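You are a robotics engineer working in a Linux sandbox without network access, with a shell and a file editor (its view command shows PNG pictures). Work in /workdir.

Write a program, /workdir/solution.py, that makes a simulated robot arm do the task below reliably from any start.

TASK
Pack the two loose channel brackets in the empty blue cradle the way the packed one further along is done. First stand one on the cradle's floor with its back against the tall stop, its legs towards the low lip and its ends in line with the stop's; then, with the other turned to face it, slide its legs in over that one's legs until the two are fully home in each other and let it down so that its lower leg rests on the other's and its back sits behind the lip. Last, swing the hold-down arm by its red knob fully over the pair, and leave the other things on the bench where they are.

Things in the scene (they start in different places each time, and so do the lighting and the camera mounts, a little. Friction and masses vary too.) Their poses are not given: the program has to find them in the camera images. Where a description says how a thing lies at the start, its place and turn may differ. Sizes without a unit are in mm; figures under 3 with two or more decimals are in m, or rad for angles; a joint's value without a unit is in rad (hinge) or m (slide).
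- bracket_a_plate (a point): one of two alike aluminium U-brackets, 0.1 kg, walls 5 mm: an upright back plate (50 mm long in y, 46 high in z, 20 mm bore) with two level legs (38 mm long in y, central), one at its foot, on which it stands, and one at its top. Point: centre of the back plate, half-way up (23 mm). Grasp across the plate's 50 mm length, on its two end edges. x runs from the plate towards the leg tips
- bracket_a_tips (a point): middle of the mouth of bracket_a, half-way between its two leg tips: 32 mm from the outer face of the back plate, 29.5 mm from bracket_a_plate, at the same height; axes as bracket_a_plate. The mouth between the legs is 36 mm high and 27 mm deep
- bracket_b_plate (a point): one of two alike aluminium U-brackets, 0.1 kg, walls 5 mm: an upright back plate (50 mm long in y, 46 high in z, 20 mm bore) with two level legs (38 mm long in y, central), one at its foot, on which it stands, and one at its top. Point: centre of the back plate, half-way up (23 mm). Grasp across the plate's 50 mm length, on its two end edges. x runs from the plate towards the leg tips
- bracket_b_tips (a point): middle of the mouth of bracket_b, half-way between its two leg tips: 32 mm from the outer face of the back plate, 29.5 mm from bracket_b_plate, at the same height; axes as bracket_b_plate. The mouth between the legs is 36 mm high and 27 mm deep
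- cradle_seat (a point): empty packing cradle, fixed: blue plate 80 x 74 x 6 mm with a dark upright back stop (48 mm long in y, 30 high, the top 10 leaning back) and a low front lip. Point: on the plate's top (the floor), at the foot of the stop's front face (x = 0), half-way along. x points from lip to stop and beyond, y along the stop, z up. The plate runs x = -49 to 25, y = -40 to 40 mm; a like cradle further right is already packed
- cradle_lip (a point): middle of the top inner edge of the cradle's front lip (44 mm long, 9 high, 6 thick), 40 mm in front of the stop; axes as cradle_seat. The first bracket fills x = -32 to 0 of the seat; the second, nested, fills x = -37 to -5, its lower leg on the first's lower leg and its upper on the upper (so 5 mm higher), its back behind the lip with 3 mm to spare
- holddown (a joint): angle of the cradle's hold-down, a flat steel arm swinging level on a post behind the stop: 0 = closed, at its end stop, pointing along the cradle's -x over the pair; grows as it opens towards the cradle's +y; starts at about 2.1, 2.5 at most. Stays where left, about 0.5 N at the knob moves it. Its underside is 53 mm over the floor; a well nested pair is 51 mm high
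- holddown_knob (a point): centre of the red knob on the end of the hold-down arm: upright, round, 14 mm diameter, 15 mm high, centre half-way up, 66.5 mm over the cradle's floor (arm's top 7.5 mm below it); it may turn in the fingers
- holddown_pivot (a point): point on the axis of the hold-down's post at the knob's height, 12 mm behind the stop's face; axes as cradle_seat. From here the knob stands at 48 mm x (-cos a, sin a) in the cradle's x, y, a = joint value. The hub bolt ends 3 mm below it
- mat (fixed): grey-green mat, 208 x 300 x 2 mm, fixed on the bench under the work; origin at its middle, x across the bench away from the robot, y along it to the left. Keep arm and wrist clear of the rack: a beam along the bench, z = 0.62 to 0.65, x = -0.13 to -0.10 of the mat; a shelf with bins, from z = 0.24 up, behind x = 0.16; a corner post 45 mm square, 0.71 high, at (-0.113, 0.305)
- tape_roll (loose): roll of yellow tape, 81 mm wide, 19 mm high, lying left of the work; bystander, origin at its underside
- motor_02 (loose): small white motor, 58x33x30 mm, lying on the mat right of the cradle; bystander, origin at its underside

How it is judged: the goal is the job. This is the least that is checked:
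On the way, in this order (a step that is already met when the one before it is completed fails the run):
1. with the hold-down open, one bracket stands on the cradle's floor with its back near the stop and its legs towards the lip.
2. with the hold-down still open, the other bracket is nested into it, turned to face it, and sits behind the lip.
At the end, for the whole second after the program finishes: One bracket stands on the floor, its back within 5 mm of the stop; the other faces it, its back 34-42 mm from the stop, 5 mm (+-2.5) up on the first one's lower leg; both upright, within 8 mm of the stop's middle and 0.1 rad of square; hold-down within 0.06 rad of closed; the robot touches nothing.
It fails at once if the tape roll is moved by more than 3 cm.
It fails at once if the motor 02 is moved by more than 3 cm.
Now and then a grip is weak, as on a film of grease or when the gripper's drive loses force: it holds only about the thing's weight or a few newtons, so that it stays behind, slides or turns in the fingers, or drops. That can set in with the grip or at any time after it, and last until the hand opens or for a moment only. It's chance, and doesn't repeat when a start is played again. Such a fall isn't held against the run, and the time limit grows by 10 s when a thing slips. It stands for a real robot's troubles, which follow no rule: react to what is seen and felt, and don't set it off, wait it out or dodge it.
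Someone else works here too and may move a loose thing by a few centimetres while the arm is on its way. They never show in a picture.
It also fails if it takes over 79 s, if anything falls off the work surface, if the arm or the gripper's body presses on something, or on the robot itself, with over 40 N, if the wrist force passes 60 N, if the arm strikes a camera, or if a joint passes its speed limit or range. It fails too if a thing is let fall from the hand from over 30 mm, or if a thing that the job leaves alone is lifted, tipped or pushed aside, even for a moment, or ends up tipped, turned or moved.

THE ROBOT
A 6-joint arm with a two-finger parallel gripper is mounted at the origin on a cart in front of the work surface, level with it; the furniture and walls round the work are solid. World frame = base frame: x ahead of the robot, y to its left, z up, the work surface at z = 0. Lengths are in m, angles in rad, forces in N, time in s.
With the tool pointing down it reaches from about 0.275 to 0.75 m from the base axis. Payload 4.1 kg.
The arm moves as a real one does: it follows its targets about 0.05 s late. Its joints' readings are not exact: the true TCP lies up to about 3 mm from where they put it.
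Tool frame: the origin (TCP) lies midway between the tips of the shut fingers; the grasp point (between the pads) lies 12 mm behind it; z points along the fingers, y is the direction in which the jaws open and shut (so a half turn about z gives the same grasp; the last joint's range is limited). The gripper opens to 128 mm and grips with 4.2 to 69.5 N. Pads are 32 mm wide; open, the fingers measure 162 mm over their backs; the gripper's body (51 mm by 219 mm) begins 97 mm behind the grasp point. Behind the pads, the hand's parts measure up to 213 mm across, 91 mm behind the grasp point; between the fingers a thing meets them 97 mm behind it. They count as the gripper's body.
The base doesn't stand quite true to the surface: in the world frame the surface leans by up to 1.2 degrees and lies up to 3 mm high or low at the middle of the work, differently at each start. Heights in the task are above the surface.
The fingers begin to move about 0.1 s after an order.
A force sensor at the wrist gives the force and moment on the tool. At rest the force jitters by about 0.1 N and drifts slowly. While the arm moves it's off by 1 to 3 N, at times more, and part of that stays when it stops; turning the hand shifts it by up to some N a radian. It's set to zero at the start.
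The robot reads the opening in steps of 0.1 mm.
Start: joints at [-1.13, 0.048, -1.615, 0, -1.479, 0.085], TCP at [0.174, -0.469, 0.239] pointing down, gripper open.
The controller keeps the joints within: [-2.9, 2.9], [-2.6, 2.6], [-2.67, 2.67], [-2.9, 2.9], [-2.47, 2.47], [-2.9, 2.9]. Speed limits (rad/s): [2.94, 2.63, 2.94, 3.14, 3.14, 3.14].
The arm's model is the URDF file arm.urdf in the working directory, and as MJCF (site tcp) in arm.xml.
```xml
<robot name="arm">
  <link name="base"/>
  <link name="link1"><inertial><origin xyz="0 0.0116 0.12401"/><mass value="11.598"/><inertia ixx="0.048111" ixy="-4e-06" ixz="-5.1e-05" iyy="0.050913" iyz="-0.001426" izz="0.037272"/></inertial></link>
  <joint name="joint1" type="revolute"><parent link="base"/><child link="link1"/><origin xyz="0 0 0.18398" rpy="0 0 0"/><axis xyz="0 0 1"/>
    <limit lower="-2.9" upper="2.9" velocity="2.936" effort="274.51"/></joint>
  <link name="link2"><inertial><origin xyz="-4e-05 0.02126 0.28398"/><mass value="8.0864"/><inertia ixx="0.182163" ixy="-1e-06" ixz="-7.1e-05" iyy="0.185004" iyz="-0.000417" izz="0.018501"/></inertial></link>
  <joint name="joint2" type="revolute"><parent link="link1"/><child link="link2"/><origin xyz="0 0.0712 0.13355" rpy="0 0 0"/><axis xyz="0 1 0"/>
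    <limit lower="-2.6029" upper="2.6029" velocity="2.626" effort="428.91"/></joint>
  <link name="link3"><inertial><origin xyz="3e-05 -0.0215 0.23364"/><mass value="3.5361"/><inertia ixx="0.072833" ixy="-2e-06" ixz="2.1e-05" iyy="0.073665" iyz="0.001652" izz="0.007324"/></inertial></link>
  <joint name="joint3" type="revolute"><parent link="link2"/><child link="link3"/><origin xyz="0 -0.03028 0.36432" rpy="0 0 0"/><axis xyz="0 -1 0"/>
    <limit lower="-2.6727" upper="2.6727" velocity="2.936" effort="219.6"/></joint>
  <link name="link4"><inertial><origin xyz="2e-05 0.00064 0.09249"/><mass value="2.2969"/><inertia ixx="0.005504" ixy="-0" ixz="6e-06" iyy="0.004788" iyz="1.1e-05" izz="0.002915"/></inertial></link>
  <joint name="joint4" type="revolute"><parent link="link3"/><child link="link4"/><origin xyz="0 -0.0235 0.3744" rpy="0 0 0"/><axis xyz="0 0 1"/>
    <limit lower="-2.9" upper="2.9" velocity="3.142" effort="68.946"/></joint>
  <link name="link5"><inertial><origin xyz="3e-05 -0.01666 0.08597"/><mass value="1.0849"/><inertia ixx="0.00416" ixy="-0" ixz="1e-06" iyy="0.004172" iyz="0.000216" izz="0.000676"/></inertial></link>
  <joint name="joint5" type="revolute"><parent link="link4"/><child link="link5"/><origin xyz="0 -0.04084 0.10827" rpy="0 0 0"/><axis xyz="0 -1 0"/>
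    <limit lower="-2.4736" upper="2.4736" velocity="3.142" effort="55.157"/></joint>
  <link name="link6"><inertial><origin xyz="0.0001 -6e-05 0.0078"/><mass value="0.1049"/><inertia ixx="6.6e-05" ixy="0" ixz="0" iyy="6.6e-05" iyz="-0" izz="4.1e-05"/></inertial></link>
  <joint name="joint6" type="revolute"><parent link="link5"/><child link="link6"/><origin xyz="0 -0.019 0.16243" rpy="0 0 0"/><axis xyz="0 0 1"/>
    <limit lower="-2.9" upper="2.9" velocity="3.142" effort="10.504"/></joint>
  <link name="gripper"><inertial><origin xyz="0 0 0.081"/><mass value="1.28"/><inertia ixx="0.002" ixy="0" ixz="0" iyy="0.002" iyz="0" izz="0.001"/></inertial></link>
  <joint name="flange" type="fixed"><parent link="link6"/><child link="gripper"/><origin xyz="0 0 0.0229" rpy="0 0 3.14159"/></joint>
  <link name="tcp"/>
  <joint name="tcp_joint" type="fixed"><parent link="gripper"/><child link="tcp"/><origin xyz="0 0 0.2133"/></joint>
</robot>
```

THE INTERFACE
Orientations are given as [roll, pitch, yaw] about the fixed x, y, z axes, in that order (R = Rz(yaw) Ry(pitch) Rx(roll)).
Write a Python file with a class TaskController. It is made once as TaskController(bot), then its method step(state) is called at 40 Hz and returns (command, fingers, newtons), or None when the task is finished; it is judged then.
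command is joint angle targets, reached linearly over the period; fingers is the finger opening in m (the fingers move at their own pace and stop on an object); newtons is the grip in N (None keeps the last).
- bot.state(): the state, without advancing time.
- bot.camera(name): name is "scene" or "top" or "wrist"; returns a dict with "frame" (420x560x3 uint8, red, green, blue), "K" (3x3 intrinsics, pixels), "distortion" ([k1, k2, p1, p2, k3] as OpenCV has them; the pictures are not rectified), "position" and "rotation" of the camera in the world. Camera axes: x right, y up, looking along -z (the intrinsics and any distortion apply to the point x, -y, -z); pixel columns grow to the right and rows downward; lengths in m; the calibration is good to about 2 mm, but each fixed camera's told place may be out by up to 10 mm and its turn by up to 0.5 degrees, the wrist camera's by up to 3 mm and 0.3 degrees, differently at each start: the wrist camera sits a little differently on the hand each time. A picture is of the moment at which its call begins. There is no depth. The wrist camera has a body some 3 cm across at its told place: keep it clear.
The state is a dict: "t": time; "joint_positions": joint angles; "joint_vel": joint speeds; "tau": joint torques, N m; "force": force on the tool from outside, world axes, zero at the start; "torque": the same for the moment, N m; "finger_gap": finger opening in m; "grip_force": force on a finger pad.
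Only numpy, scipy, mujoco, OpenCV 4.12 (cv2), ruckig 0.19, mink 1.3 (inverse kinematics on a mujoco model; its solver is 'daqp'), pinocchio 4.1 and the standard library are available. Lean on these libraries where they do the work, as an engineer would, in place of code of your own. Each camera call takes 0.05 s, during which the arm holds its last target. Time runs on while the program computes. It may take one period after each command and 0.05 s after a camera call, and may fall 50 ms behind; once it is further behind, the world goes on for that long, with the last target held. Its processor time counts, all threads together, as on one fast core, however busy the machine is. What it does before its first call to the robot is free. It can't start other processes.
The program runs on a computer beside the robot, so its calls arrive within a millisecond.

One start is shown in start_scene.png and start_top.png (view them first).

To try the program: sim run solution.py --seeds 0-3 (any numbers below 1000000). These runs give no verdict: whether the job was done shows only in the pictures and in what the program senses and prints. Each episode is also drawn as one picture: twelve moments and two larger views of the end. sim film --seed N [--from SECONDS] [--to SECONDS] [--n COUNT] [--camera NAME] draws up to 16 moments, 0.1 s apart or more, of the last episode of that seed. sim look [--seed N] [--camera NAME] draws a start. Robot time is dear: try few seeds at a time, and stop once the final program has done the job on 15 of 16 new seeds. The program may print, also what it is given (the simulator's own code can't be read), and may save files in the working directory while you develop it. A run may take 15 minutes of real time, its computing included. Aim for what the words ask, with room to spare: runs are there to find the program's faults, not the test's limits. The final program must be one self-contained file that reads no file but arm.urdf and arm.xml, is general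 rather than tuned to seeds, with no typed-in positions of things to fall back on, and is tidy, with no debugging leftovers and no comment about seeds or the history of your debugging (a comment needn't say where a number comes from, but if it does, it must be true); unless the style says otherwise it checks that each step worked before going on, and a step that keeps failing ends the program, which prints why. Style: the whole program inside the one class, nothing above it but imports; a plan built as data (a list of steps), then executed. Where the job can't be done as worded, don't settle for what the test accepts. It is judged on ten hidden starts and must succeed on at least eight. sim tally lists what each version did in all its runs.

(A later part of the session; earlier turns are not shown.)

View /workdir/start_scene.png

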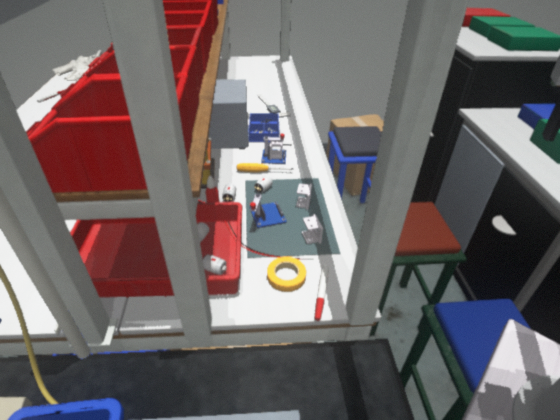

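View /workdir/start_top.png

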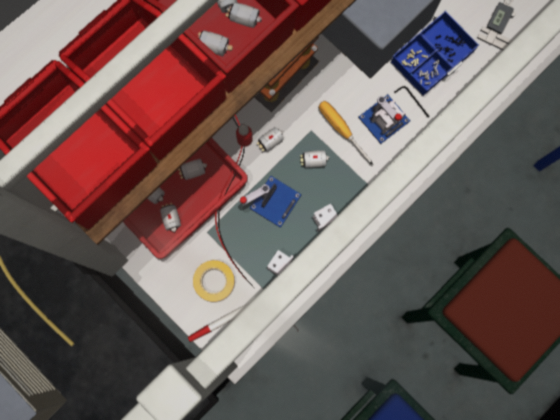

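```bash
cd /workdir; cat > solution.py <<'E'
from itertools import product
from types import SimpleNamespace

import cv2
import mink
import mujoco
import numpy as np
import ruckig
from numpy.linalg import inv, norm
from scipy import ndimage
from scipy.spatial.transform import Rotation


class TaskController:
    """Nests two channel brackets in the cradle and closes the hold-down.

    The rack's post stands between the base and the work, so the arm works with its wrist
    flipped and the hand leaning away from the post. A leaning hand cannot make a half turn
    there: a bracket is turned round in quarter turns and set down on the mat between them.

    Poses are 4x4 matrices in the frame of the mat's top. A bracket's frame is under the
    middle of its footprint, x towards the leg tips. The side it is grasped from is counted
    in quarter turns: 0 is from behind the plate, 2 from the legs, 1 and 3 from its ends.
    Whatever takes time is a generator that yields once per control period.
    """

    class Fault(Exception):
        """A step did not work."""

    PERIOD = 0.025
    TRIES = 4
    JOINT_SPEED = np.array([2.94, 2.63, 2.94, 3.14, 3.14, 3.14])
    FLIPPED_POSTURE = (0.3, -1.8, -2.5, 1.1, 1.3)      # joints 2 to 6, selects the IK branch

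    # Solids are lists of boxes (x0, x1, y0, y1, z0, z1), written in mm.
    MAT = np.array([[-104, 104, -150, 150, -2, 0]]) / 1000
    RACK = np.array([[-136, -90, 282, 328, 0, 710], [-130, -100, -1200, 328, 620, 650],
                     [160, 600, -1200, 328, 240, 900]]) / 1000
    BRACKET = np.array([[-16, -11, -25, 25, 0, 46], [-16, 16, -19, 19, 0, 5],
                        [-16, 16, -19, 19, 41, 46]]) / 1000
    CRADLE = np.array([[-49, 25, -40, 40, -6, 0], [-46, -40, -22, 22, 0, 9],
                       [0, 5, -24, 24, 0, 20], [2, 8, -24, 24, 20, 30],
                       [7, 17, -5, 5, 0, 53]]) / 1000
    HOLDDOWN = np.array([[-55, 8, -8, 8, 53, 58], [-55, -41, -7, 7, 58, 73]]) / 1000
    BRACKET_OUTLINE = [(-16, -25), (-11, -25), (-11, -19), (16, -19), (16, 19), (-11, 19),
                       (-11, 25), (-16, 25), (-16, -25)]
    BRACKET_HEIGHT = 0.046
    FLOOR = 0.006                   # cradle's floor over the mat
    PIVOT = 0.012                   # hold-down's axis behind the stop
    KNOB_RADIUS = 0.048
    KNOB_TOP = 0.074

    # The pads have a lengthwise V-groove that would twist a plate held at a slant,
    # so the plate is pinched by the flat rib beside the groove.
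    RIB = 0.0127
    LEAN = np.radians(30)
    KNOB_LEAN = np.radians(20)
    GRIP = 40.0
    KNOB_GRIP = 8.0
    JAW_PLAY = 0.014                # opening beyond the width of what is grasped
    TRAVEL_HEIGHT = 0.10            # of the TCP, clears everything on the mat
    CARRY_HEIGHTS = (0.020, 0.040, 0.056)      # of a held bracket's foot; the first clears the lip
    RACK_MARGIN = 0.012

    def __init__(self, bot):
        cv2.setNumThreads(1)
        self.bot = bot
        self.build_arm()
        self.build_shapes()
        self.mat = np.eye(4)                # in the world
        self.camera_shift = np.zeros(3)     # error of the wrist camera's told place, tool axes
        self.cradle = self.holddown = self.clutter = None
        self.brackets = []
        self.active = None                  # index of the bracket being handled
        self.in_hand = self.held_gap = None
        self.state = bot.state()
        self.joints = np.array(self.state["joint_positions"])
        self.opening, self.newtons = 0.128, self.GRIP
        self.program = self.execute(self.plan())

    def step(self, state):
        self.state = state
        if next(self.program, "done") == "done":
            return None
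        return self.joints, self.opening, self.newtons

    # ------------------------------------------------------------------ the plan

    def plan(self):
        """Steps as (name, action, test of its outcome)."""
        return [
            ("go to the bench", self.approach_bench, lambda: self.cradle is not None),
            ("find the brackets", self.survey, lambda: len(self.brackets) == 2),
            ("seat the first bracket", self.seat_first, lambda: self.packed(0) is not None),
            ("nest the second bracket", self.nest_second, lambda: self.packed(1) is not None),
            ("close the hold-down", lambda: self.swing_holddown(0.0),
             lambda: abs(self.holddown_angle()) < 0.035),
        ]

    def execute(self, plan):
        """Keeps doing the first step whose outcome is not there, so undone work is redone."""
        failures = {name: 0 for name, _, _ in plan}
        while pending := next((step for step in plan if not step[2]()), None):
            name, action, achieved = pending
            try:
                yield from action()
                if not achieved():
                    raise self.Fault("the camera does not show the intended outcome")
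                print(f"{self.state['t']:.1f} s, {name}: done")
            except self.Fault as fault:
                print(f"{self.state['t']:.1f} s, {name}: {fault}")
                failures[name] += 1
                self.brackets = []
                try:
                    yield from self.back_off()
                except self.Fault as stuck:
                    print(f"giving up, cannot back off: {stuck}")
                    return
                if failures[name] == self.TRIES:
                    print(f"giving up: could not {name} in {self.TRIES} tries")
                    return

    def approach_bench(self):
        """Finds the mat from above, flips the wrist on the way there and finds the cradle."""
        self.mat = self.mat @ self.find_mat(self.look("top"))
        goal = self.overview()
        x, y = (self.mat @ goal)[:2, 3]
        joints = self.solve(goal, [np.arctan2(y, x) - 0.4, *self.FLIPPED_POSTURE])
        if joints is None:
            raise self.Fault("the mat is out of reach")
        yield from self.follow(self.profile(self.joints, joints, 0.6 * self.JOINT_SPEED, [3.0] * 6))
        yield from self.settle()
        self.calibrate_camera(self.look())
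        view = self.look()
        mat, support = self.fit(view, self.mat_shape, self.find_mat(view), (10, 10, 4, 15, 15, 50))
        if support < 0.4:
            raise self.Fault("the mat's edges are not clear")
        self.mat = self.mat @ mat
        self.cradle = self.find_cradle(self.look())

    def survey(self):
        """Finds the brackets, the hold-down and whatever else lies on the mat."""
        self.active = None
        for x, y in ((0, 0), (-0.04, 0.03), (0.04, -0.03)):
            self.opening = 0.128
            yield from self.travel(self.pose(x, y) @ self.overview())
            view = self.look()
            self.brackets = []
            self.brackets = self.find_brackets(view)
            if len(self.brackets) == 2:
                self.holddown = self.find_holddown(view)
                self.clutter = self.find_clutter(view)
                return
        raise self.Fault("two standing brackets are not to be seen")

    def seat_first(self):
        """Stands a bracket on the floor and slides it back until it meets the stop."""
        yield from self.fetch(range(2), side=2)
        yield from self.present(0, 0.010)
        yield from self.move(self.holding(self.slot(0, 0.003, 0.014)), 0.05)
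        yield from self.move(self.holding(self.slot(0, 0.003, 0.003)), 0.04)
        yield from self.touch(self.cradle[:3, 0], 0.005)
        yield from self.touch(-self.cradle[:3, 2], 0.007)
        yield from self.release()
        self.inspect_cradle()

    def nest_second(self):
        """Slides the other bracket in above the lip until it is home, and lets it down."""
        yield from self.fetch([1 - self.packed(0)], side=0)
        yield from self.present(1, 0.035)
        yield from self.move(self.holding(self.slot(1, 0.033, 0.009)), 0.05)
        yield from self.move(self.holding(self.slot(1, 0.003, 0.009)), 0.04)
        yield from self.touch(self.cradle[:3, 0], 0.006)
        yield from self.touch(-self.cradle[:3, 2], 0.013)
        yield from self.release()
        self.inspect_cradle()

    def swing_holddown(self, goal):
        """Takes the knob between the pads' grooves and leads it round the post."""
        self.active = None
        self.opening = 0.014 + self.JAW_PLAY
        yield from self.travel(self.above(self.knob_grasp(self.holddown_angle())))
        view = self.look()
        self.refit_cradle(view)
        self.holddown = self.find_holddown(view)
        start = self.holddown_angle()
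        yield from self.move(self.pose(z=0.012) @ self.knob_grasp(start), 0.1)
        yield from self.move(self.knob_grasp(start), 0.03)
        yield from self.settle()
        yield from self.shut(self.KNOB_GRIP, 0.002, 0.016)
        unloaded = self.force()
        stretch = 0.0
        for angle, in self.profile([start], [goal - 0.03], [0.9], [1.0]):
            load = self.cradle[:3, :3].T @ (self.force() - unloaded)
            if angle < 0.08 and load @ (np.sin(angle), np.cos(angle), 0) > 4:
                break
            if norm(load) > 20:
                raise self.Fault("the hold-down is blocked")
            # Giving way along the arm keeps a small error in the pivot from binding the knob.
            stretch = np.clip(stretch + 1e-5 * load @ (-np.cos(angle), np.sin(angle), 0), -0.003, 0.003)
            yield from self.follow(self.joint_path([self.knob_grasp(angle, stretch)]))
        yield from self.wait(0.15)
        yield from self.release()
        self.inspect_cradle()

    def back_off(self):
        """After a fault: puts down what is still held and raises the empty hand."""
        if self.cradle is None:
            return
        if self.in_hand is not None and not self.slipped():
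            lowest = self.apply(self.hand(), self.corners(self.fingers(0))).min(0)[2]
            self.held_gap = None
            yield from self.touch((0, 0, -1), lowest - 0.008, 0.015)
        self.in_hand = None
        yield from self.release()

    # ------------------------------------------------------------------ handling brackets

    def fetch(self, candidates, side):
        """Ends with one of the candidates lifted, held from the given side."""
        if self.holddown_angle() < 1.5:
            yield from self.swing_holddown(2.1)
        for _ in range(5):
            self.active, taken = self.choose_grasp(candidates, side)
            if not (yield from self.pick(taken)):
                continue
            if taken == side:
                return
            yield from self.set_down(self.choose_station(taken, 1 if (side - taken) % 4 < 3 else -1))
        raise self.Fault("the bracket did not come to stand as needed")

    def choose_grasp(self, candidates, side):
        """The bracket and side that leave the fewest quarter turns, then the most room."""
        options = []
        for index, taken in product(candidates, range(4)):
            room = self.grasp_room(self.brackets[index], taken, self.relief(index, 0.002))
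            if room > self.RACK_MARGIN:
                turns = min((side - taken) % 4, (taken - side) % 4)
                options.append((turns + 1.5 * (room < 2 * self.RACK_MARGIN) - room, index, taken))
        if not options:
            raise self.Fault("no grasp is clear of the rack and the other things")
        return min(options)[1:]

    def choose_station(self, side, direction):
        """A free place on the mat where the held bracket can be taken from its next side."""
        here = self.brackets[self.active][:2, 3]
        relief = self.relief(self.active, 0.012)
        spots = product(np.arange(-0.065, 0.03, 0.015), np.arange(-0.105, 0.11, 0.015))
        for x, y in sorted(spots, key=lambda spot: norm(spot - here)):
            place = self.pose(x, y, 0, -0.05 - direction * np.pi / 4 - side * np.pi / 2)
            if self.is_clear(self.pose(z=0.001) @ place, self.BRACKET, relief) and all(
                    self.grasp_room(place, s, relief) > 3 * self.RACK_MARGIN
                    for s in (side + direction, side)):
                return place
        raise self.Fault("there is no free place to turn the bracket")

    def grasp_room(self, bracket, side, relief):
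        """The arm's distance from the rack in a grasp; negative if the grasp is impossible."""
        hand = self.grasp(bracket, side)
        if abs(self.coordinates(hand)[3]) > 1.2:
            return -1
        if not self.is_clear(hand, self.fingers(self.width(side) + self.JAW_PLAY), relief):
            return -1
        room, joints = np.inf, self.joints
        for pose in (self.above(hand), hand):
            joints = self.solve(pose, joints)
            if joints is None or (abs(joints) > self.arm.model.jnt_range[:, 1] - 0.04).any():
                return -1
            room = min(room, self.rack_distance(joints))
        return room

    def pick(self, side):
        """Lifts the active bracket; False if it turns out to stand somewhere else."""
        self.opening = self.width(side) + self.JAW_PLAY
        yield from self.travel(self.above(self.grasp(self.brackets[self.active], side)))
        if self.relocate() > 0.008:
            return False
        yield from self.move(self.pose(z=0.034) @ self.grasp(self.brackets[self.active], side), 0.15)
        yield from self.settle()
        if self.relocate() > 0.004:
            return False
        yield from self.move(self.grasp(self.brackets[self.active], side), 0.06)
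        yield from self.settle()
        if self.relocate() > 0.004:
            return False
        yield from self.shut(self.GRIP, self.width(side) - 0.003, self.width(side) + 0.002)
        self.in_hand = inv(self.hand()) @ self.brackets[self.active]
        rise = max(self.CARRY_HEIGHTS[0] - self.foot_height(), 0.003)
        yield from self.move(self.pose(z=rise) @ self.hand(), 0.08)
        yield from self.measure_grip()
        return True

    def carry(self, place):
        """Brings the held bracket over a place, as low as what lies on the way allows."""
        relief = self.relief(self.active, 0.004)
        fingers = self.fingers(self.held_gap)
        here = self.hand() @ self.in_hand
        if norm((here - place)[:2, 3]) < 0.04 and self.over_cradle(here):
            yield from self.move(self.holding(self.at_height(place, self.CARRY_HEIGHTS[0])), 0.04)
            return
        detours = [[]] + [[self.pose(*(corner - place[:2, 3])) @ place]
                          for corner in ((place[0, 3], here[1, 3]), (here[0, 3], place[1, 3]))]
        for height, detour in product(self.CARRY_HEIGHTS, detours):
            route = [self.holding(self.at_height(p, height)) for p in (here, *detour, place)]
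            hands = (self.hand_pose(*c) for a, b in zip(route, route[1:])
                     for c in np.linspace(self.coordinates(a), self.coordinates(b), 16)[1:-1])
            if all(self.is_clear(hand, fingers, relief)
                   and self.is_clear(hand @ self.in_hand, self.BRACKET, relief) for hand in hands):
                for hand in route:
                    yield from self.move(hand, 0.15)
                return
        raise self.Fault("there is no clear way for the bracket")

    def set_down(self, place):
        yield from self.carry(place)
        yield from self.measure_grip()
        yield from self.move(self.holding(self.at_height(place, 0.004)), 0.05)
        yield from self.touch((0, 0, -1), 0.009)
        yield from self.release()

    def present(self, which, short):
        """Holds the bracket short of its slot and measures it and the cradle in one picture."""
        yield from self.carry(self.slot(which, short))
        view = yield from self.measure_grip()
        self.refit_cradle(view)
        if self.tilt(self.holding(self.slot(which)) @ self.in_hand) > 0.04:
            raise self.Fault("the bracket has turned in the fingers")

    def measure_grip(self):
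        """Updates how the bracket sits between the fingers; returns the picture used."""
        yield from self.settle()
        view = self.look()
        pinch = self.pose(self.RIB, 0, -0.008)
        best, best_support = None, 0
        for turn in (0, 0.15, -0.15, 0.3, -0.3, 0.45, -0.45):
            guess = view.hand @ pinch @ self.twist([0, 0, 0, 0, turn, 0]) @ inv(pinch) @ self.in_hand
            found, support = self.fit(view, self.bracket_shape, guess, (3, 3, 1.5, 20, 60, 30),
                                      self.solids(self.active))
            if support > best_support:
                best, best_support = found, support
            if support > 0.8:
                break
        if best_support < 0.55:
            raise self.Fault("the bracket is not seen in the fingers")
        self.in_hand = inv(view.hand) @ best
        return view

    def shut(self, newtons, least, most):
        """Shuts the fingers and checks that they stop on something of the expected width."""
        self.opening, self.newtons = 0.0, newtons
        yield from self.wait_for_fingers()
        if not least < self.state["finger_gap"] < most:
            raise self.Fault(f"the fingers shut to {1000 * self.state['finger_gap']:.1f} mm")
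        self.held_gap = self.state["finger_gap"]

    def slipped(self):
        return self.held_gap is not None and self.state["finger_gap"] < self.held_gap - 0.003

    def release(self):
        """Opens the fingers and raises the hand."""
        if self.in_hand is not None:
            self.brackets[self.active] = self.hand() @ self.in_hand
        self.in_hand = self.held_gap = None
        if self.opening == 0:
            self.opening = self.state["finger_gap"] + self.JAW_PLAY
            yield from self.wait_for_fingers()
        yield from self.move(self.at_height(self.hand(), max(self.hand()[2, 3], self.TRAVEL_HEIGHT)), 0.15)
        yield from self.settle()

    # ------------------------------------------------------------------ poses

    @staticmethod
    def twist(vector):
        pose = np.eye(4)
        pose[:3, 3] = vector[:3]
        pose[:3, :3] = Rotation.from_rotvec(vector[3:]).as_matrix()
        return pose

    def pose(self, x=0.0, y=0.0, z=0.0, yaw=0.0):
        return self.twist([x, y, z, 0, 0, yaw])

    @staticmethod
    def apply(pose, points):
        return np.asarray(points) @ pose[:3, :3].T + pose[:3, 3]

    @staticmethod
    def yaw(pose):
        return np.arctan2(-pose[0, 1], pose[1, 1])

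    @staticmethod
    def tilt(pose):
        return np.arccos(min(pose[2, 2], 1.0))

    def at_height(self, pose, z):
        return self.pose(z=z - pose[2, 3]) @ pose

    def hand_pose(self, x, y, z, heading, lean, roll=0.0):
        """The fingers point down and, by the lean, ahead along the heading; camera on top."""
        pose = self.pose(x, y, z)
        pose[:3, :3] = Rotation.from_euler("ZYX", [heading, -lean, roll]).as_matrix() * [1, -1, -1]
        return pose

    @staticmethod
    def coordinates(hand):
        """The inverse of hand_pose."""
        return np.r_[hand[:3, 3], Rotation.from_matrix(hand[:3, :3] * [1, -1, -1]).as_euler("ZYX") * [1, -1, 1]]

    def overview(self):
        """The hand's pose from which the wrist camera sees the whole mat."""
        return self.hand_pose(-0.115, 0.01, 0.165, 0, self.LEAN)

    def above(self, hand):
        """At travel height and drawn back, so that the place shows beyond the fingertips."""
        x, y, _, heading, lean, _ = self.coordinates(hand)
        return self.hand_pose(x - 0.02 * np.cos(heading), y - 0.02 * np.sin(heading),
                              self.TRAVEL_HEIGHT, heading, lean)

    @staticmethod
    def width(side):
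        return 0.032 if side % 2 else 0.050

    def grasp(self, bracket, side):
        """Across the plate's end edges or, from an end, across its back and upper leg's tip."""
        if side % 2:
            on_bracket, on_hand = (0, 0, 0.0435), self.pose(0, 0, -0.017)
        else:
            on_bracket, on_hand = (-0.0135, 0, 0.038), self.pose(self.RIB, 0, -0.008)
        heading = self.yaw(bracket) + side * np.pi / 2
        return self.hand_pose(*self.apply(bracket, on_bracket), heading, self.LEAN) @ inv(on_hand)

    def holding(self, place):
        """The hand's pose that has the held bracket at a place, as upright as the arm allows."""
        upright = self.pose(*place[:3, 3], self.yaw(place))
        heading, lean, roll = self.coordinates(upright @ inv(self.in_hand))[3:]
        hand = self.hand_pose(0, 0, 0, heading, np.clip(lean, self.LEAN - 0.12, self.LEAN + 0.2), roll)
        bracket = hand @ self.in_hand
        foot = self.apply(bracket, self.corners(self.BRACKET))[:, 2].min()
        return self.pose(*(place[:3, 3] - [*bracket[:2, 3], foot])) @ hand

    def foot_height(self):
        return self.apply(self.hand() @ self.in_hand, self.corners(self.BRACKET))[:, 2].min()

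    def slot(self, which, short=0.0, over=0.0):
        """Where the first (0) or second (1) bracket belongs, or short of and over that."""
        x, z, yaw = ((-0.016, 0.0, np.pi), (-0.021, 0.005, 0.0))[which]
        return self.cradle @ self.pose(x - short, 0, z + over, yaw)

    def packed(self, which):
        """The index of the bracket last seen in a slot, if any."""
        for index, bracket in enumerate(self.brackets):
            error = inv(self.slot(which)) @ bracket
            if ((abs(error[:3, 3]) < (0.0025, 0.004, 0.003)).all()
                    and abs(self.yaw(error)) < 0.06 and self.tilt(error) < 0.07):
                return index
        return None

    def over_cradle(self, pose):
        x, y = (inv(self.cradle) @ pose)[:2, 3]
        return -0.060 < x < 0.025 and abs(y) < 0.045

    def holddown_angle(self):
        return -self.yaw(inv(self.cradle) @ self.holddown)

    def knob_grasp(self, angle, stretch=0.0):
        """The fingertips round the top half of the knob, their low corner just above its arm."""
        arm = self.holddown @ self.pose(yaw=self.holddown_angle() - angle)
        knob = self.apply(arm, (-self.KNOB_RADIUS - stretch, 0, self.KNOB_TOP - 0.003))
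        return self.hand_pose(*knob, 0.2, self.KNOB_LEAN) @ self.pose(z=0.004)

    # ------------------------------------------------------------------ the arm

    def build_arm(self):
        """The arm's model with capsules round its links and hand, and a movable rack."""
        spec = mujoco.MjSpec.from_file("arm.xml")
        capsules = [("link2", (0, 0.02, 0, 0, 0.02, 0.364), 0.065),
                    ("link3", (0, -0.0235, 0, 0, -0.0235, 0.374), 0.058),
                    ("link4", (0, 0.02, 0.108, 0, -0.04, 0.108), 0.052),
                    ("link5", (0, -0.019, 0, 0, -0.019, 0.17), 0.040),
                    ("gripper", (0, -0.09, 0.03, 0, 0.09, 0.03), 0.034),
                    ("gripper", (0, -0.09, 0.09, 0, 0.09, 0.09), 0.034),
                    ("gripper", (0.03, 0.014, 0.02, 0.067, 0.014, 0.02), 0.025)]
        links = [spec.body(body).add_geom(type=mujoco.mjtGeom.mjGEOM_CAPSULE, fromto=ends, size=[radius, 0, 0])
                 for body, ends, radius in capsules]
        rack = spec.worldbody.add_body(mocap=True)
        parts = [rack.add_geom(type=mujoco.mjtGeom.mjGEOM_BOX, pos=(box[1::2] + box[::2]) / 2,
                               size=(box[1::2] - box[::2]) / 2) for box in self.RACK]
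        self.arm = mink.Configuration(spec.compile())
        self.rack_pairs = [(link.id, part.id) for link, part in product(links, parts)]
        self.reach = mink.FrameTask("tcp", "site", position_cost=1.0, orientation_cost=0.3)
        self.limits = [mink.ConfigurationLimit(self.arm.model)]

    def hand(self, joints=None):
        """The hand's pose at the given joint angles, by default the commanded ones."""
        self.arm.update(self.joints if joints is None else joints)
        return inv(self.mat) @ self.arm.get_transform_frame_to_world("tcp", "site").as_matrix()

    def force(self):
        return self.mat[:3, :3].T @ self.state["force"]

    def solve(self, hand, joints):
        """Joint angles for a pose of the hand, near the given ones; None if there are none."""
        self.reach.set_target(mink.SE3.from_matrix(self.mat @ hand))
        self.arm.update(np.array(joints))
        for _ in range(20):
            change = mink.solve_ik(self.arm, [self.reach], 1.0, "daqp", damping=1e-6, limits=self.limits)
            self.arm.integrate_inplace(change, 0.4 / max(abs(change).max(), 0.4))
            if norm(self.reach.compute_error(self.arm)) < 1e-4:
                return self.arm.q
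        return None

    def rack_distance(self, joints):
        self.arm.data.mocap_pos[0] = self.mat[:3, 3]
        mujoco.mju_mat2Quat(self.arm.data.mocap_quat[0], self.mat[:3, :3].flatten())
        self.arm.update(joints)
        return min(mujoco.mj_geomDistance(self.arm.model, self.arm.data, link, part, 0.2, None)
                   for link, part in self.rack_pairs)

    def profile(self, start, goal, speed, acceleration):
        """A jerk-limited straight line, one point per period."""
        request = ruckig.InputParameter(len(start))
        request.current_position, request.target_position = list(start), list(goal)
        request.max_velocity, request.max_acceleration = list(speed), list(acceleration)
        request.max_jerk = [8 * a for a in acceleration]
        request.synchronization = ruckig.Synchronization.Phase
        line = ruckig.Trajectory(len(start))
        ruckig.Ruckig(len(start)).calculate(request, line)
        times = np.linspace(0, line.duration, int(line.duration / self.PERIOD) + 2)[1:]
        return [np.array(line.at_time(t)[0]) for t in times]

    def joint_path(self, hands):
        path = [self.joints]
        for hand in hands:
            joints = self.solve(hand, path[-1])
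            if joints is None:
                raise self.Fault("the way is out of the arm's reach")
            periods = int((abs(joints - path[-1]) / (0.7 * self.JOINT_SPEED * self.PERIOD)).max()) + 1
            path.extend(np.linspace(path[-1], joints, periods + 1)[1:])
        return path[1:]

    def line_to(self, hand, speed):
        start, goal = np.round([self.coordinates(self.hand()), self.coordinates(hand)], 6)
        line = self.profile(start, goal, [speed] * 3 + [1.3] * 3, [0.6] * 3 + [3.0] * 3)
        return self.joint_path(self.hand_pose(*point) for point in line)

    def follow(self, path, force_limit=15.0):
        """Runs a joint path that is clear of the rack; stops at a knock or a slip."""
        if min(self.rack_distance(joints) for joints in path[::-4]) < self.RACK_MARGIN / 2:
            raise self.Fault("the way passes too near the rack")
        unloaded = self.force()
        for index, self.joints in enumerate(path):
            yield
            if self.slipped():
                raise self.Fault("the grip has slipped")
            if norm(self.force() - unloaded) > force_limit:
                for self.joints in path[index::-1][1:8]:
                    yield
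                raise self.Fault("the hand met something on its way")

    def move(self, hand, speed):
        yield from self.follow(self.line_to(hand, speed), 8.0 + 30 * speed)

    def travel(self, hand):
        """Takes the empty hand over everything on the mat and lets it come to rest."""
        if self.hand()[2, 3] < self.TRAVEL_HEIGHT - 0.002:
            yield from self.move(self.at_height(self.hand(), self.TRAVEL_HEIGHT), 0.15)
        yield from self.move(hand, 0.25)
        yield from self.settle()

    def touch(self, direction, distance, speed=0.008):
        """Creeps along a direction until something resists, or for the distance at most."""
        direction = np.asarray(direction, float)
        path = self.line_to(self.pose(*direction * distance) @ self.hand(), speed)
        yield from self.settle()
        unloaded = self.force()
        for index, self.joints in enumerate(path):
            yield
            if self.slipped():
                raise self.Fault("the grip has slipped")
            if (unloaded - self.force()) @ direction > 2.5:
                self.joints = path[max(index - 3, 0)]
                break
        yield from self.wait(0.1)

    def wait(self, seconds):
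        for _ in range(round(seconds / self.PERIOD)):
            yield

    def settle(self):
        yield from self.wait(0.1)
        for _ in range(20):
            if abs(self.state["joint_vel"]).max() < 0.006:
                return
            yield

    def wait_for_fingers(self):
        yield from self.wait(0.2)
        for _ in range(15):
            before = self.state["finger_gap"]
            yield from self.wait(0.1)
            if abs(self.state["finger_gap"] - before) < 0.0003:
                return

    # ------------------------------------------------------------------ free space

    @staticmethod
    def fingers(gap):
        return np.array([[-0.016, 0.016, y, y + 0.017, -0.10, 0] for y in (gap / 2, -gap / 2 - 0.017)])

    @staticmethod
    def corners(boxes):
        return np.array([corner for box in boxes for corner in product(*box.reshape(3, 2))])

    def solids(self, without=None):
        """The known things as (pose, boxes), leaving out one bracket."""
        things = [(self.cradle, self.CRADLE), (self.holddown, self.HOLDDOWN)]
        things += [(pose, self.BRACKET) for index, pose in enumerate(self.brackets) if index != without]
        return [thing for thing in things if thing[0] is not None]

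    def cells(self, points):
        """Row and column of points in the map of the mat."""
        index = np.rint((points[..., :2] - self.map[0, 0, :2]) / self.CELL).astype(np.int32)
        return np.clip(index, 0, np.int32(self.map.shape[:2]) - 1)

    def relief(self, without, margin):
        """A map of how high things stand, each widened by a margin."""
        heights = self.clutter.copy()
        for pose, boxes in self.solids(without):
            for box in boxes:
                corners = self.apply(pose, self.corners([box]))
                hull = cv2.convexHull(self.cells(corners)[:, ::-1].copy())
                heights = np.maximum(heights, cv2.fillConvexPoly(0 * heights, hull, corners[:, 2].max()))
        size = 2 * round(margin / self.CELL) + 1
        return cv2.dilate(heights, cv2.getStructuringElement(cv2.MORPH_ELLIPSE, (size, size)))

    def is_clear(self, pose, boxes, relief):
        points = self.apply(pose, np.vstack([box[::2] + self.lattice * (box[1::2] - box[::2]) for box in boxes]))
        return (points[:, 2] > relief[tuple(self.cells(points).T)]).all()

    # ------------------------------------------------------------------ pictures

    CELL = 0.002

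    def build_shapes(self):
        def level(outline, z):
            return [(x, y, z) for x, y in outline]

        def rectangle(x0, x1, half, z):
            return level([(x0, -half), (x1, -half), (x1, half), (x0, half), (x0, -half)], z)

        def circle(x, radius, z):
            return [(x + radius * np.cos(a), radius * np.sin(a), z) for a in np.linspace(0, 2 * np.pi, 17)]

        outline = self.BRACKET_OUTLINE
        edges = [level(outline, 0), level(outline, 46), level(outline[2:6], 5), level(outline[2:6], 41)]
        edges += [[(x, y, 0), (x, y, 46)] for x, y in product((-16, -11), (-25, 25))]
        self.bracket_shape = self.shape(edges, 2, self.BRACKET)
        self.bracket_top = self.shape([level(outline, 0)], 1)
        self.mat_shape = self.shape([rectangle(-104, 104, 150, 0)[:4], [(-104, -150, -2), (-104, 150, -2)]], 5)
        self.cradle_shape = self.shape(
            [rectangle(-49, 25, 40, 0)[:4], [(-49, -40, -6), (-49, 40, -6)], rectangle(-46, -40, 22, 9)[:4],
             [(0, -24, 20), (0, -24, 0), (0, 24, 0), (0, 24, 20)], circle(12, 5, 63.5)], 2, self.CRADLE)
        self.holddown_shape = self.shape(
            [[(-9, y, 59), (-44, y, 59)] for y in (-6, 6)] + [circle(0, 5, 63.5), circle(-48, 7, 73.5)],
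            2, self.HOLDDOWN[1:])
        self.map = self.grid((-0.14, 0.14), (-0.19, 0.19), self.CELL)
        self.lattice = np.array(list(product(np.linspace(0, 1, 6), np.linspace(0, 1, 6), np.linspace(0, 1, 11))))

    @staticmethod
    def shape(polylines, spacing, boxes=()):
        """Points and directions along a thing's edges (given in mm), and the boxes that hide them."""
        points, directions = [], []
        for line in map(np.array, polylines):
            for a, b in zip(line, line[1:]):
                count = max(int(norm(b - a) / spacing), 1)
                points += [a + (b - a) * (i + 0.5) / count for i in range(count)]
                directions += [(b - a) / norm(b - a)] * count
        return SimpleNamespace(points=np.array(points) / 1000, directions=np.array(directions), boxes=boxes)

    @staticmethod
    def grid(x_range, y_range, cell):
        x, y = np.meshgrid(np.arange(*x_range, cell), np.arange(*y_range, cell), indexing="ij")
        return np.dstack([x, y, 0 * x])

    def look(self, name="wrist"):
        state = self.bot.state()
        shot = self.bot.camera(name)
        hand = self.hand(np.array(state["joint_positions"]))
        camera = self.pose(*shot["position"])
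        camera[:3, :3] = Rotation.from_euler("xyz", shot["rotation"]).as_matrix() * [1, -1, -1]
        camera = inv(self.mat) @ camera
        if name == "wrist":
            camera[:3, 3] -= hand[:3, :3] @ self.camera_shift
        gripper = np.vstack([self.fingers(state["finger_gap"]) + np.tile([-0.001, 0.001], 3),
                             [-0.027, 0.027, -0.11, 0.11, -0.18, -0.102]])
        return SimpleNamespace(rgb=shot["frame"].astype(np.float32), K=np.array(shot["K"]),
                               distortion=np.array(shot["distortion"]), camera=camera, hand=hand,
                               gap=state["finger_gap"], gripper=[(hand, gripper)])

    def project(self, view, points):
        local = self.apply(inv(view.camera), points)
        pixels, _ = cv2.projectPoints(local.reshape(-1, 3), np.zeros(3), np.zeros(3), view.K, view.distortion)
        return pixels.reshape(*local.shape[:-1], 2)

    @staticmethod
    def sample(image, pixels):
        return cv2.remap(image, pixels.astype(np.float32), None, cv2.INTER_LINEAR)

    def colours(self, view, points):
        """The smoothed picture at a two-dimensional array of points."""
        return self.sample(cv2.GaussianBlur(view.rgb, (0, 0), 0.8), self.project(view, points))

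    @staticmethod
    def tints(rgb):
        """Brightness, green over red and blue over green as logarithms; shadows change only the first."""
        red, green, blue = np.moveaxis(np.log(rgb + 6), -1, 0)
        return (red + green + blue) / 3, green - red, blue - green

    def visible(self, view, points, solids):
        """Which points are in the picture with none of the solids before them."""
        pixels = self.project(view, points)
        seen = ((pixels > 4) & (pixels < np.array(view.rgb.shape[1::-1]) - 5)).all(1)
        for pose, boxes in solids:
            if len(boxes):
                eye = self.apply(inv(pose), view.camera[:3, 3])
                rays = (self.apply(inv(pose), points) - eye)[:, None] + 1e-12
                low, high = (boxes[:, ::2] + 1e-4 - eye) / rays, (boxes[:, 1::2] - 1e-4 - eye) / rays
                enter, leave = np.minimum(low, high).max(2), np.maximum(low, high).min(2)
                seen &= ~((enter < leave) & (enter < 1) & (leave > 0)).any(1)
        return seen

    def find_edges(self, view, pixels, normals, reach):
        """Offset along each normal to the likeliest edge within reach (pixels), and its contrast."""
        offsets = np.arange(-reach - 2.5, reach + 2.6, 0.5)
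        rgb = self.sample(view.rgb, pixels[:, None] + offsets[:, None] * normals[:, None])
        bright, green, blue = (abs(tint[:, 4:] - tint[:, :-4]) for tint in self.tints(rgb + 10))
        contrast = 0.5 * np.tanh(4 * bright) + np.tanh(10 * np.hypot(green, 0.4 * blue))
        slope = norm(rgb[:, 4:] - rgb[:, :-4], axis=2)
        offsets = offsets[2:-2]
        peaks = (slope == ndimage.maximum_filter1d(slope, 3, axis=1)) & (abs(offsets) <= reach)
        merit = peaks * contrast * (1 - 0.5 * (offsets / reach) ** 2)
        rows, best = np.arange(len(pixels)), merit[:, 1:-1].argmax(1) + 1
        before, at, after = (slope[rows, best + i] for i in (-1, 0, 1))
        fraction = np.clip(0.5 * (after - before) / (2 * at - before - after + 1e-6), -0.5, 0.5)
        return offsets[best] + 0.5 * fraction, (peaks * contrast)[rows, best]

    def fit(self, view, shape, guess, doubt, solids=(), reaches=(8, 5, 3, 2, 2)):
        """Moves a shape onto the picture's edges; returns its pose and the share of edge found.

        The doubt is how far the guess may be out along and about its own axes, in mm and mrad.
        """
        stiffness = np.diag((1000 / np.array(doubt)) ** 2)
        change, support = np.zeros(6), 0.0
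        for reach in reaches:
            pose = guess @ self.twist(change)
            seen = self.visible(view, self.apply(pose, shape.points), [(pose, shape.boxes), *view.gripper, *solids])
            if seen.sum() < 20:
                return guess, 0.0
            points = shape.points[seen]
            nudges = [np.zeros(3), shape.directions[seen], *np.eye(3), *(np.cross(a, points) for a in np.eye(3))]
            pixels, *moved = self.project(view, self.apply(pose, [points + 1e-5 * n for n in nudges]))
            along, *flows = (np.array(moved) - pixels) / 1e-5
            length = norm(along, axis=1)
            normals = along[:, ::-1] * [1, -1] / length[:, None]
            jacobian = (np.array(flows) * normals).sum(2).T
            offset, contrast = self.find_edges(view, pixels, normals, reach)
            weight = 0.5 * length / length.max() * np.clip(contrast - 0.2, 0, 1)
            update = np.zeros(6)
            for _ in range(4):
                robust = weight / (1 + ((offset - jacobian @ update) / (0.25 * reach)) ** 2)
                update = np.linalg.solve(jacobian.T * robust @ jacobian + stiffness,
                                         jacobian.T * robust @ offset - stiffness @ change)
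            change += update
            support = np.average((abs(offset - jacobian @ update) < 1) & (contrast > 0.3), weights=length)
        return guess @ self.twist(change), support

    def calibrate_camera(self, view):
        """Finds how the wrist camera sits from where it sees the tips of the pads."""
        tip = [(14.3, 9), (14.3, 0), (11.2, 0), (0, 5.7), (-11.2, 0), (-14.3, 0)]
        edges = [[(x, sign * (500 * view.gap + y), 0) for x, y in tip] for sign in (-1, 1)]
        edges = [line + [(*line[-1][:2], -25)] for line in edges]
        view.gripper = []
        found, support = self.fit(view, self.shape(edges, 1), view.hand, (4, 4, 4, 1, 1, 4),
                                  reaches=(12, 8, 5, 3, 2, 2))
        if support < 0.5:
            raise self.Fault("the fingertips are not clear in the wrist camera")
        self.camera_shift += (inv(view.hand) @ found)[:3, 3]

    def rectangles(self, mask, points):
        """The rectangle round each patch of a mask: (pose, depth, length, patch).

        The pose has y along the longer side and x away from the robot.
        """
        labels, _ = ndimage.label(ndimage.binary_opening(mask))
        base = inv(self.mat)[:2, 3]
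        for label in np.flatnonzero(np.bincount(labels.ravel())[1:] > 200) + 1:
            patch = labels == label
            centre, size, degrees = cv2.minAreaRect(points[patch][:, :2].astype(np.float32))
            pose = self.pose(*centre, 0, np.radians(degrees + 90 * (size[0] > size[1])))
            if pose[:2, 0] @ (centre - base) < 0:
                pose = pose @ self.pose(yaw=np.pi)
            yield pose, min(size), max(size), patch

    def find_mat(self, view):
        """The green patch of the mat's length with blue on it, placed by its far edge."""
        points = self.apply(inv(self.mat), self.grid((0.1, 1.0), (-0.7, 0.7), 0.004))
        in_front = self.apply(inv(view.camera), points)
        _, green, blue = self.tints(self.colours(view, points))
        green[norm(in_front[..., :2], axis=2) > in_front[..., 2]] = 0
        for threshold in (0.08, 0.05, 0.11, 0.02, 0.14):
            for pose, depth, length, patch in self.rectangles(green > threshold, points):
                if abs(length - 0.3) < 0.02 and 0.09 < depth < 0.23 and (blue[patch] > 0.25).sum() > 100:
                    return pose @ self.pose(depth / 2 - self.MAT[0, 1])
        raise self.Fault("the mat is not to be seen")

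    def find_cradle(self, view):
        points = self.map + (0, 0, self.FLOOR)
        for pose, depth, length, _ in self.rectangles(self.tints(self.colours(view, points))[2] > 0.25, points):
            if 0.06 < depth and length < 0.095:
                guesses = [pose @ self.pose(yaw=k * np.pi / 2) @ self.pose(0.012, 0, self.FLOOR) for k in range(4)]
                found, support = max((self.fit(view, self.cradle_shape, guess, (5, 5, 1, 2, 2, 50))
                                      for guess in guesses), key=lambda result: result[1])
                if support > 0.55:
                    return found
        raise self.Fault("the empty cradle is not to be seen")

    def refit_cradle(self, view):
        """Takes up the arm's local error by measuring the cradle again from close by."""
        if self.in_hand is not None:
            self.brackets[self.active] = view.hand @ self.in_hand
        found, support = self.fit(view, self.cradle_shape, self.cradle, (2, 2, 1, 2, 2, 8), self.solids()[1:])
        if support < 0.45:
            raise self.Fault("the cradle is not clear in the picture")
        self.holddown = found @ inv(self.cradle) @ self.holddown
        self.cradle = found

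    def find_holddown(self, view):
        """Tries every angle that shows a red knob at the end of a grey arm."""
        guesses = [self.cradle @ self.pose(self.PIVOT, yaw=-angle) for angle in np.arange(0, 2.6, 0.1)]
        marks = [(-self.KNOB_RADIUS, 0, self.KNOB_TOP), (-self.KNOB_RADIUS / 2, 0, 0.059)]
        green = self.tints(self.colours(view, np.array([self.apply(guess, marks) for guess in guesses])))[1]
        fits = [self.fit(view, self.holddown_shape, guess, (0.7, 0.7, 0.3, 1, 1, 100))
                for guess, (knob, arm) in zip(guesses, green) if knob < -0.5 and abs(arm) < 0.2]
        found, support = max(fits, key=lambda result: result[1], default=(None, 0))
        if support < 0.4:
            raise self.Fault("the hold-down is not to be seen")
        return found

    def bare_metal(self, view, points):
        """Where the picture is grey: neither the mat's green nor red nor blue."""
        mat = np.median(self.tints(self.colours(view, self.map[20:-20:4, 20:-20:4]))[1][self.mat_in(view)])
        _, green, blue = self.tints(self.colours(view, points))
        return (green < mat - 0.06) & (green > mat - 0.3) & (abs(blue) < 0.25)

    def mat_in(self, view):
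        points = self.map[20:-20:4, 20:-20:4]
        return self.visible(view, points.reshape(-1, 3), view.gripper).reshape(points.shape[:2])

    def find_brackets(self, view):
        """Matches the outline of a bracket's top all over the mat and fits the best matches."""
        points = self.map + (0, 0, self.BRACKET_HEIGHT)
        bright, green, _ = self.tints(self.colours(view, points))
        # Edge directions as complex numbers of doubled angle, so that their polarity drops out.
        field = sum((gain * (ndimage.sobel(tint, 0) + 1j * ndimage.sobel(tint, 1))) ** 2
                    for gain, tint in ((1, bright), (5, green)))
        field = ndimage.gaussian_filter(field / (abs(field) + 0.5), 0.7)
        grey = ndimage.uniform_filter(self.bare_metal(view, points).astype(float), 11) > 0.7
        yaws = np.radians(np.arange(0, 360, 7.5))
        scores = []
        for yaw in yaws:
            turn = self.pose(yaw=yaw)
            cells = np.rint(self.apply(turn, self.bracket_top.points)[:, :2] / self.CELL).astype(int) + 16
            kernel = np.zeros((33, 33), complex)
            np.add.at(kernel, tuple(cells.T), -(self.apply(turn, self.bracket_top.directions) @ (1, 1j, 0)) ** 2)
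            scores.append(grey * sum(cv2.filter2D(np.float32(part(field)), -1, np.float32(part(kernel)))
                                     for part in (np.real, np.imag)) / len(cells))
        scores = np.array(scores)
        peaks = np.argwhere((scores == ndimage.maximum_filter(scores, 5, mode="wrap")) & (scores > 0.15))
        guesses = [self.pose(*self.map[i, j], yaws[k]) for k, i, j in sorted(peaks, key=lambda p: -scores[tuple(p)])]
        guesses = [self.onto_floor(view, guess) for guess in guesses[:10]] + [self.slot(1), self.slot(0)]
        found = []
        for _ in range(2):
            solids = self.solids()[:1] + [(pose, self.BRACKET) for pose in found]
            fits = [self.fit_bracket(view, guess, solids) for guess in guesses
                    if all(self.can_coexist(guess, other) for other in found)]
            fits = [fit for fit in fits if fit[1] > 0.6 and all(self.can_coexist(fit[0], other) for other in found)]
            if fits:
                found.append(max(fits, key=lambda result: result[1])[0])
        return found

    def onto_floor(self, view, guess):
        """Moves a guess that lies in the cradle up its line of sight onto the cradle's floor."""
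        sight = view.camera[:3, 3] - guess[:3, 3]
        return self.pose(*sight * self.FLOOR / sight[2]) @ guess if self.over_cradle(guess) else guess

    def can_coexist(self, bracket, other):
        """Two brackets either stand apart or face each other."""
        relative = inv(other) @ bracket
        return norm(relative[:2, 3]) > 0.03 or (relative[0, 0] < -0.95 and relative[0, 3] > 0.003
                                                and self.over_cradle(bracket))

    def fit_bracket(self, view, guess, solids):
        """On the mat a bracket stands level; in the cradle it may rest askew on the lip."""
        doubt = (5, 5, 2, 30, 80, 80) if self.over_cradle(guess) else (5, 5, 1, 5, 5, 80)
        found, support = self.fit(view, self.bracket_shape, guess, doubt, solids)
        top = self.grid((-0.014, 0.015), (-0.016, 0.017), 0.004) + (0, 0, self.BRACKET_HEIGHT)
        return found, support * (self.bare_metal(view, self.apply(found, top)).mean() > 0.6)

    def relocate(self):
        """Measures the active bracket again; returns how far it is from where it was thought to be."""
        view = self.look()
        before = self.brackets[self.active]
        found, support = self.fit_bracket(view, before, self.solids(self.active))
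        if support < 0.65:
            others = [pose for pose in self.find_brackets(view)
                      if self.can_coexist(pose, self.brackets[1 - self.active])]
            if not others:
                raise self.Fault("the bracket is no longer where it was")
            found = min(others, key=lambda pose: norm((pose - before)[:3, 3]))
        self.brackets[self.active] = found
        corners = self.corners(self.BRACKET)
        return norm(self.apply(found, corners) - self.apply(before, corners), axis=1).max()

    def inspect_cradle(self):
        """Measures the cradle, its hold-down and the brackets in it."""
        view = self.look()
        self.refit_cradle(view)
        self.holddown = self.find_holddown(view)
        for index, bracket in enumerate(self.brackets):
            if self.over_cradle(bracket):
                self.brackets[index], support = self.fit_bracket(view, bracket, self.solids(index))
                if support < 0.45:
                    raise self.Fault("a bracket is not where it was put")

    def find_clutter(self, view):
        """A map of heights for whatever else is on the mat, and for the bench round it."""
        points = self.map.reshape(-1, 3)
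        open_to_view = self.visible(view, points, view.gripper + self.solids()).reshape(self.map.shape[:2])
        on_mat = (abs(self.map[..., :2]) < self.MAT[0, [1, 3]]).all(2)
        green = self.tints(self.colours(view, self.map))[1]
        foreign = open_to_view & on_mat & (green < np.median(green[open_to_view & on_mat]) - 0.09)
        return 0.035 * ndimage.binary_opening(foreign, np.ones((6, 6))) + 0.018 * ~on_mat
E
cat > dev/off.py <<'E'
import sys,os,pickle,time; os.chdir('/workdir'); sys.path.insert(0,'/workdir')
from solution import *
np.set_printoptions(suppress=True,linewidth=200,precision=1)
class Bot:
    def state(s): return s.d['st']
    def camera(s,n): return s.d[n]
class T(TaskController):
    log=[]
    def fit(s,*a,**k):
        r=super().fit(*a,**k); s.log.append(round(r[1],2)); return r
    def sup(s):
        l=[float(x) for x in s.log]; s.log.clear(); return l
def six(P): return np.r_[P[:3,3]*1000,Rotation.from_matrix(P[:3,:3]).as_euler('xyz',degrees=True)]
def draw(c,v,items,k=2):
    im=cv2.resize(v.rgb.astype('u1'),None,fx=k,fy=k,interpolation=cv2.INTER_CUBIC)
    for sh,P in items:
        p=c.apply(P,sh.points); p=p[c.visible(v,p,[(P,sh.boxes)]+v.gripper)]
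        if len(p):
            for u in c.project(v,p): cv2.circle(im,tuple(np.rint((u+.5)*k-.5).astype(int)),1,(255,0,255),-1)
    return im[:340*k,:,::-1]
if __name__=='__main__':
  ims=[]
  for sd in (1,2,5,6,7,8,10,11,13,14):
    o=pickle.load(open('dev/d%d.pkl'%sd,'rb')); b=Bot(); b.d=o[0]; c=T(b); t=time.process_time()
    c.mat=c.find_mat(c.look('top')); print('==',sd,'top',six(c.mat),round(time.process_time()-t,2))
    b.d=o[1]; v=c.look(); print(' told',six(inv(v.hand)@v.camera)); c.calibrate_camera(v); print(' shift',c.camera_shift*1000,c.sup())
    v=c.look(); m,s=c.fit(v,c.mat_shape,c.find_mat(v),(10,10,4,15,15,50)); c.mat=c.mat@m; print(' mat',six(c.mat),c.sup())
    v=c.look(); c.cradle=c.find_cradle(v); print(' cradle',six(c.cradle),c.sup()); t=time.process_time()
    c.brackets=c.find_brackets(v); print(' br',[six(x) for x in c.brackets],c.sup(),round(time.process_time()-t,2))
    c.holddown=c.find_holddown(v); print(' hd',round(c.holddown_angle(),3),c.sup()); c.clutter=c.find_clutter(v)
    ims.append(draw(c,v,[(c.mat_shape,np.eye(4)),(c.cradle_shape,c.cradle),(c.holddown_shape,c.holddown)]+[(c.bracket_shape,x) for x in c.brackets])[:620,120:980])
    c.joints=b.d['st']['joint_positions'];t=time.process_time()
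    c.active,sd_=c.choose_grasp(range(2),2); t1=time.process_time();print(' grasp',c.active,sd_,six(c.choose_station(sd_,1)),round(t1-t,2),round(time.process_time()-t1,2),[[round(c.grasp_room(c.brackets[i],k,c.relief(i,.002)),3) for k in range(4)] for i in (0,1)])
    b.d=o[2]; c.active=int(np.argmin([x[1,3] for x in c.brackets])); B=c.brackets[c.active]; c.relocate(); print(' reloc',six(inv(B)@c.brackets[c.active]),c.sup())
    b.d=o[3]; C=c.cradle; v=c.look(); c.refit_cradle(v); c.holddown=c.find_holddown(v); print(' recradle',six(inv(C)@c.cradle),six(inv(c.cradle)@c.holddown),round(c.holddown_angle(),3),c.sup())
  cv2.imwrite('dev/o.png',np.vstack([np.hstack([ims[a],ims[b]]) for a,b in ((1,2),(4,8))]))
E
python dev/off.py
```

```text
== 1 top [ 644.5 -119.5    0.     0.     0.    45. ] 0.04
 told [  66.9   13.7 -193.6  -12.5    0.1   90. ]
 shift [-1.4 -1.3 -1.3] [0.84]
 mat [ 656.1 -128.     2.     0.3    0.8   45.4] [0.94]
 cradle [58.3 18.8  5.8  0.  -0.  -2.3] [0.96, 0.44, 0.69, 0.56]
 br [array([-40.1, -33. ,   0.5,   0. ,   0. ,  -3. ]), array([-36. ,  78.7,   0.4,   0. ,  -0. ,   2.6])] [0.97, 0.88, 0.52, 0.48, 0.83, 0.72, 0.58, 0.72, 0.66, 0.53, 0.28, 0.29, 0.88, 0.48, 0.83, 0.72, 0.58, 0.72, 0.66, 0.53, 0.28, 0.29] 0.41
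 hd 2.016 [0.37, 0.35, 0.43, 0.72, 0.69, 0.69, 0.66]
Traceback (most recent call last):
  File "/workdir/dev/off.py", line 33, in <module>
    c.active,sd_=c.choose_grasp(range(2),2); t1=time.process_time();print(' grasp',c.active,sd_,six(c.choose_station(sd_,1)),round(t1-t,2),round(time.process_time()-t1,2),[[round(c.grasp_room(c.brackets[i],k,c.relief(i,.002)),3) for k in range(4)] for i in (0,1)])
                                                                                                    ~~~~~~~~~~~~~~~~^^^^^^^
  File "/workdir/solution.py", line 255, in choose_station
    raise self.Fault("there is no free place to turn the bracket")
solution.TaskController.Fault: there is no free place to turn the bracket
```

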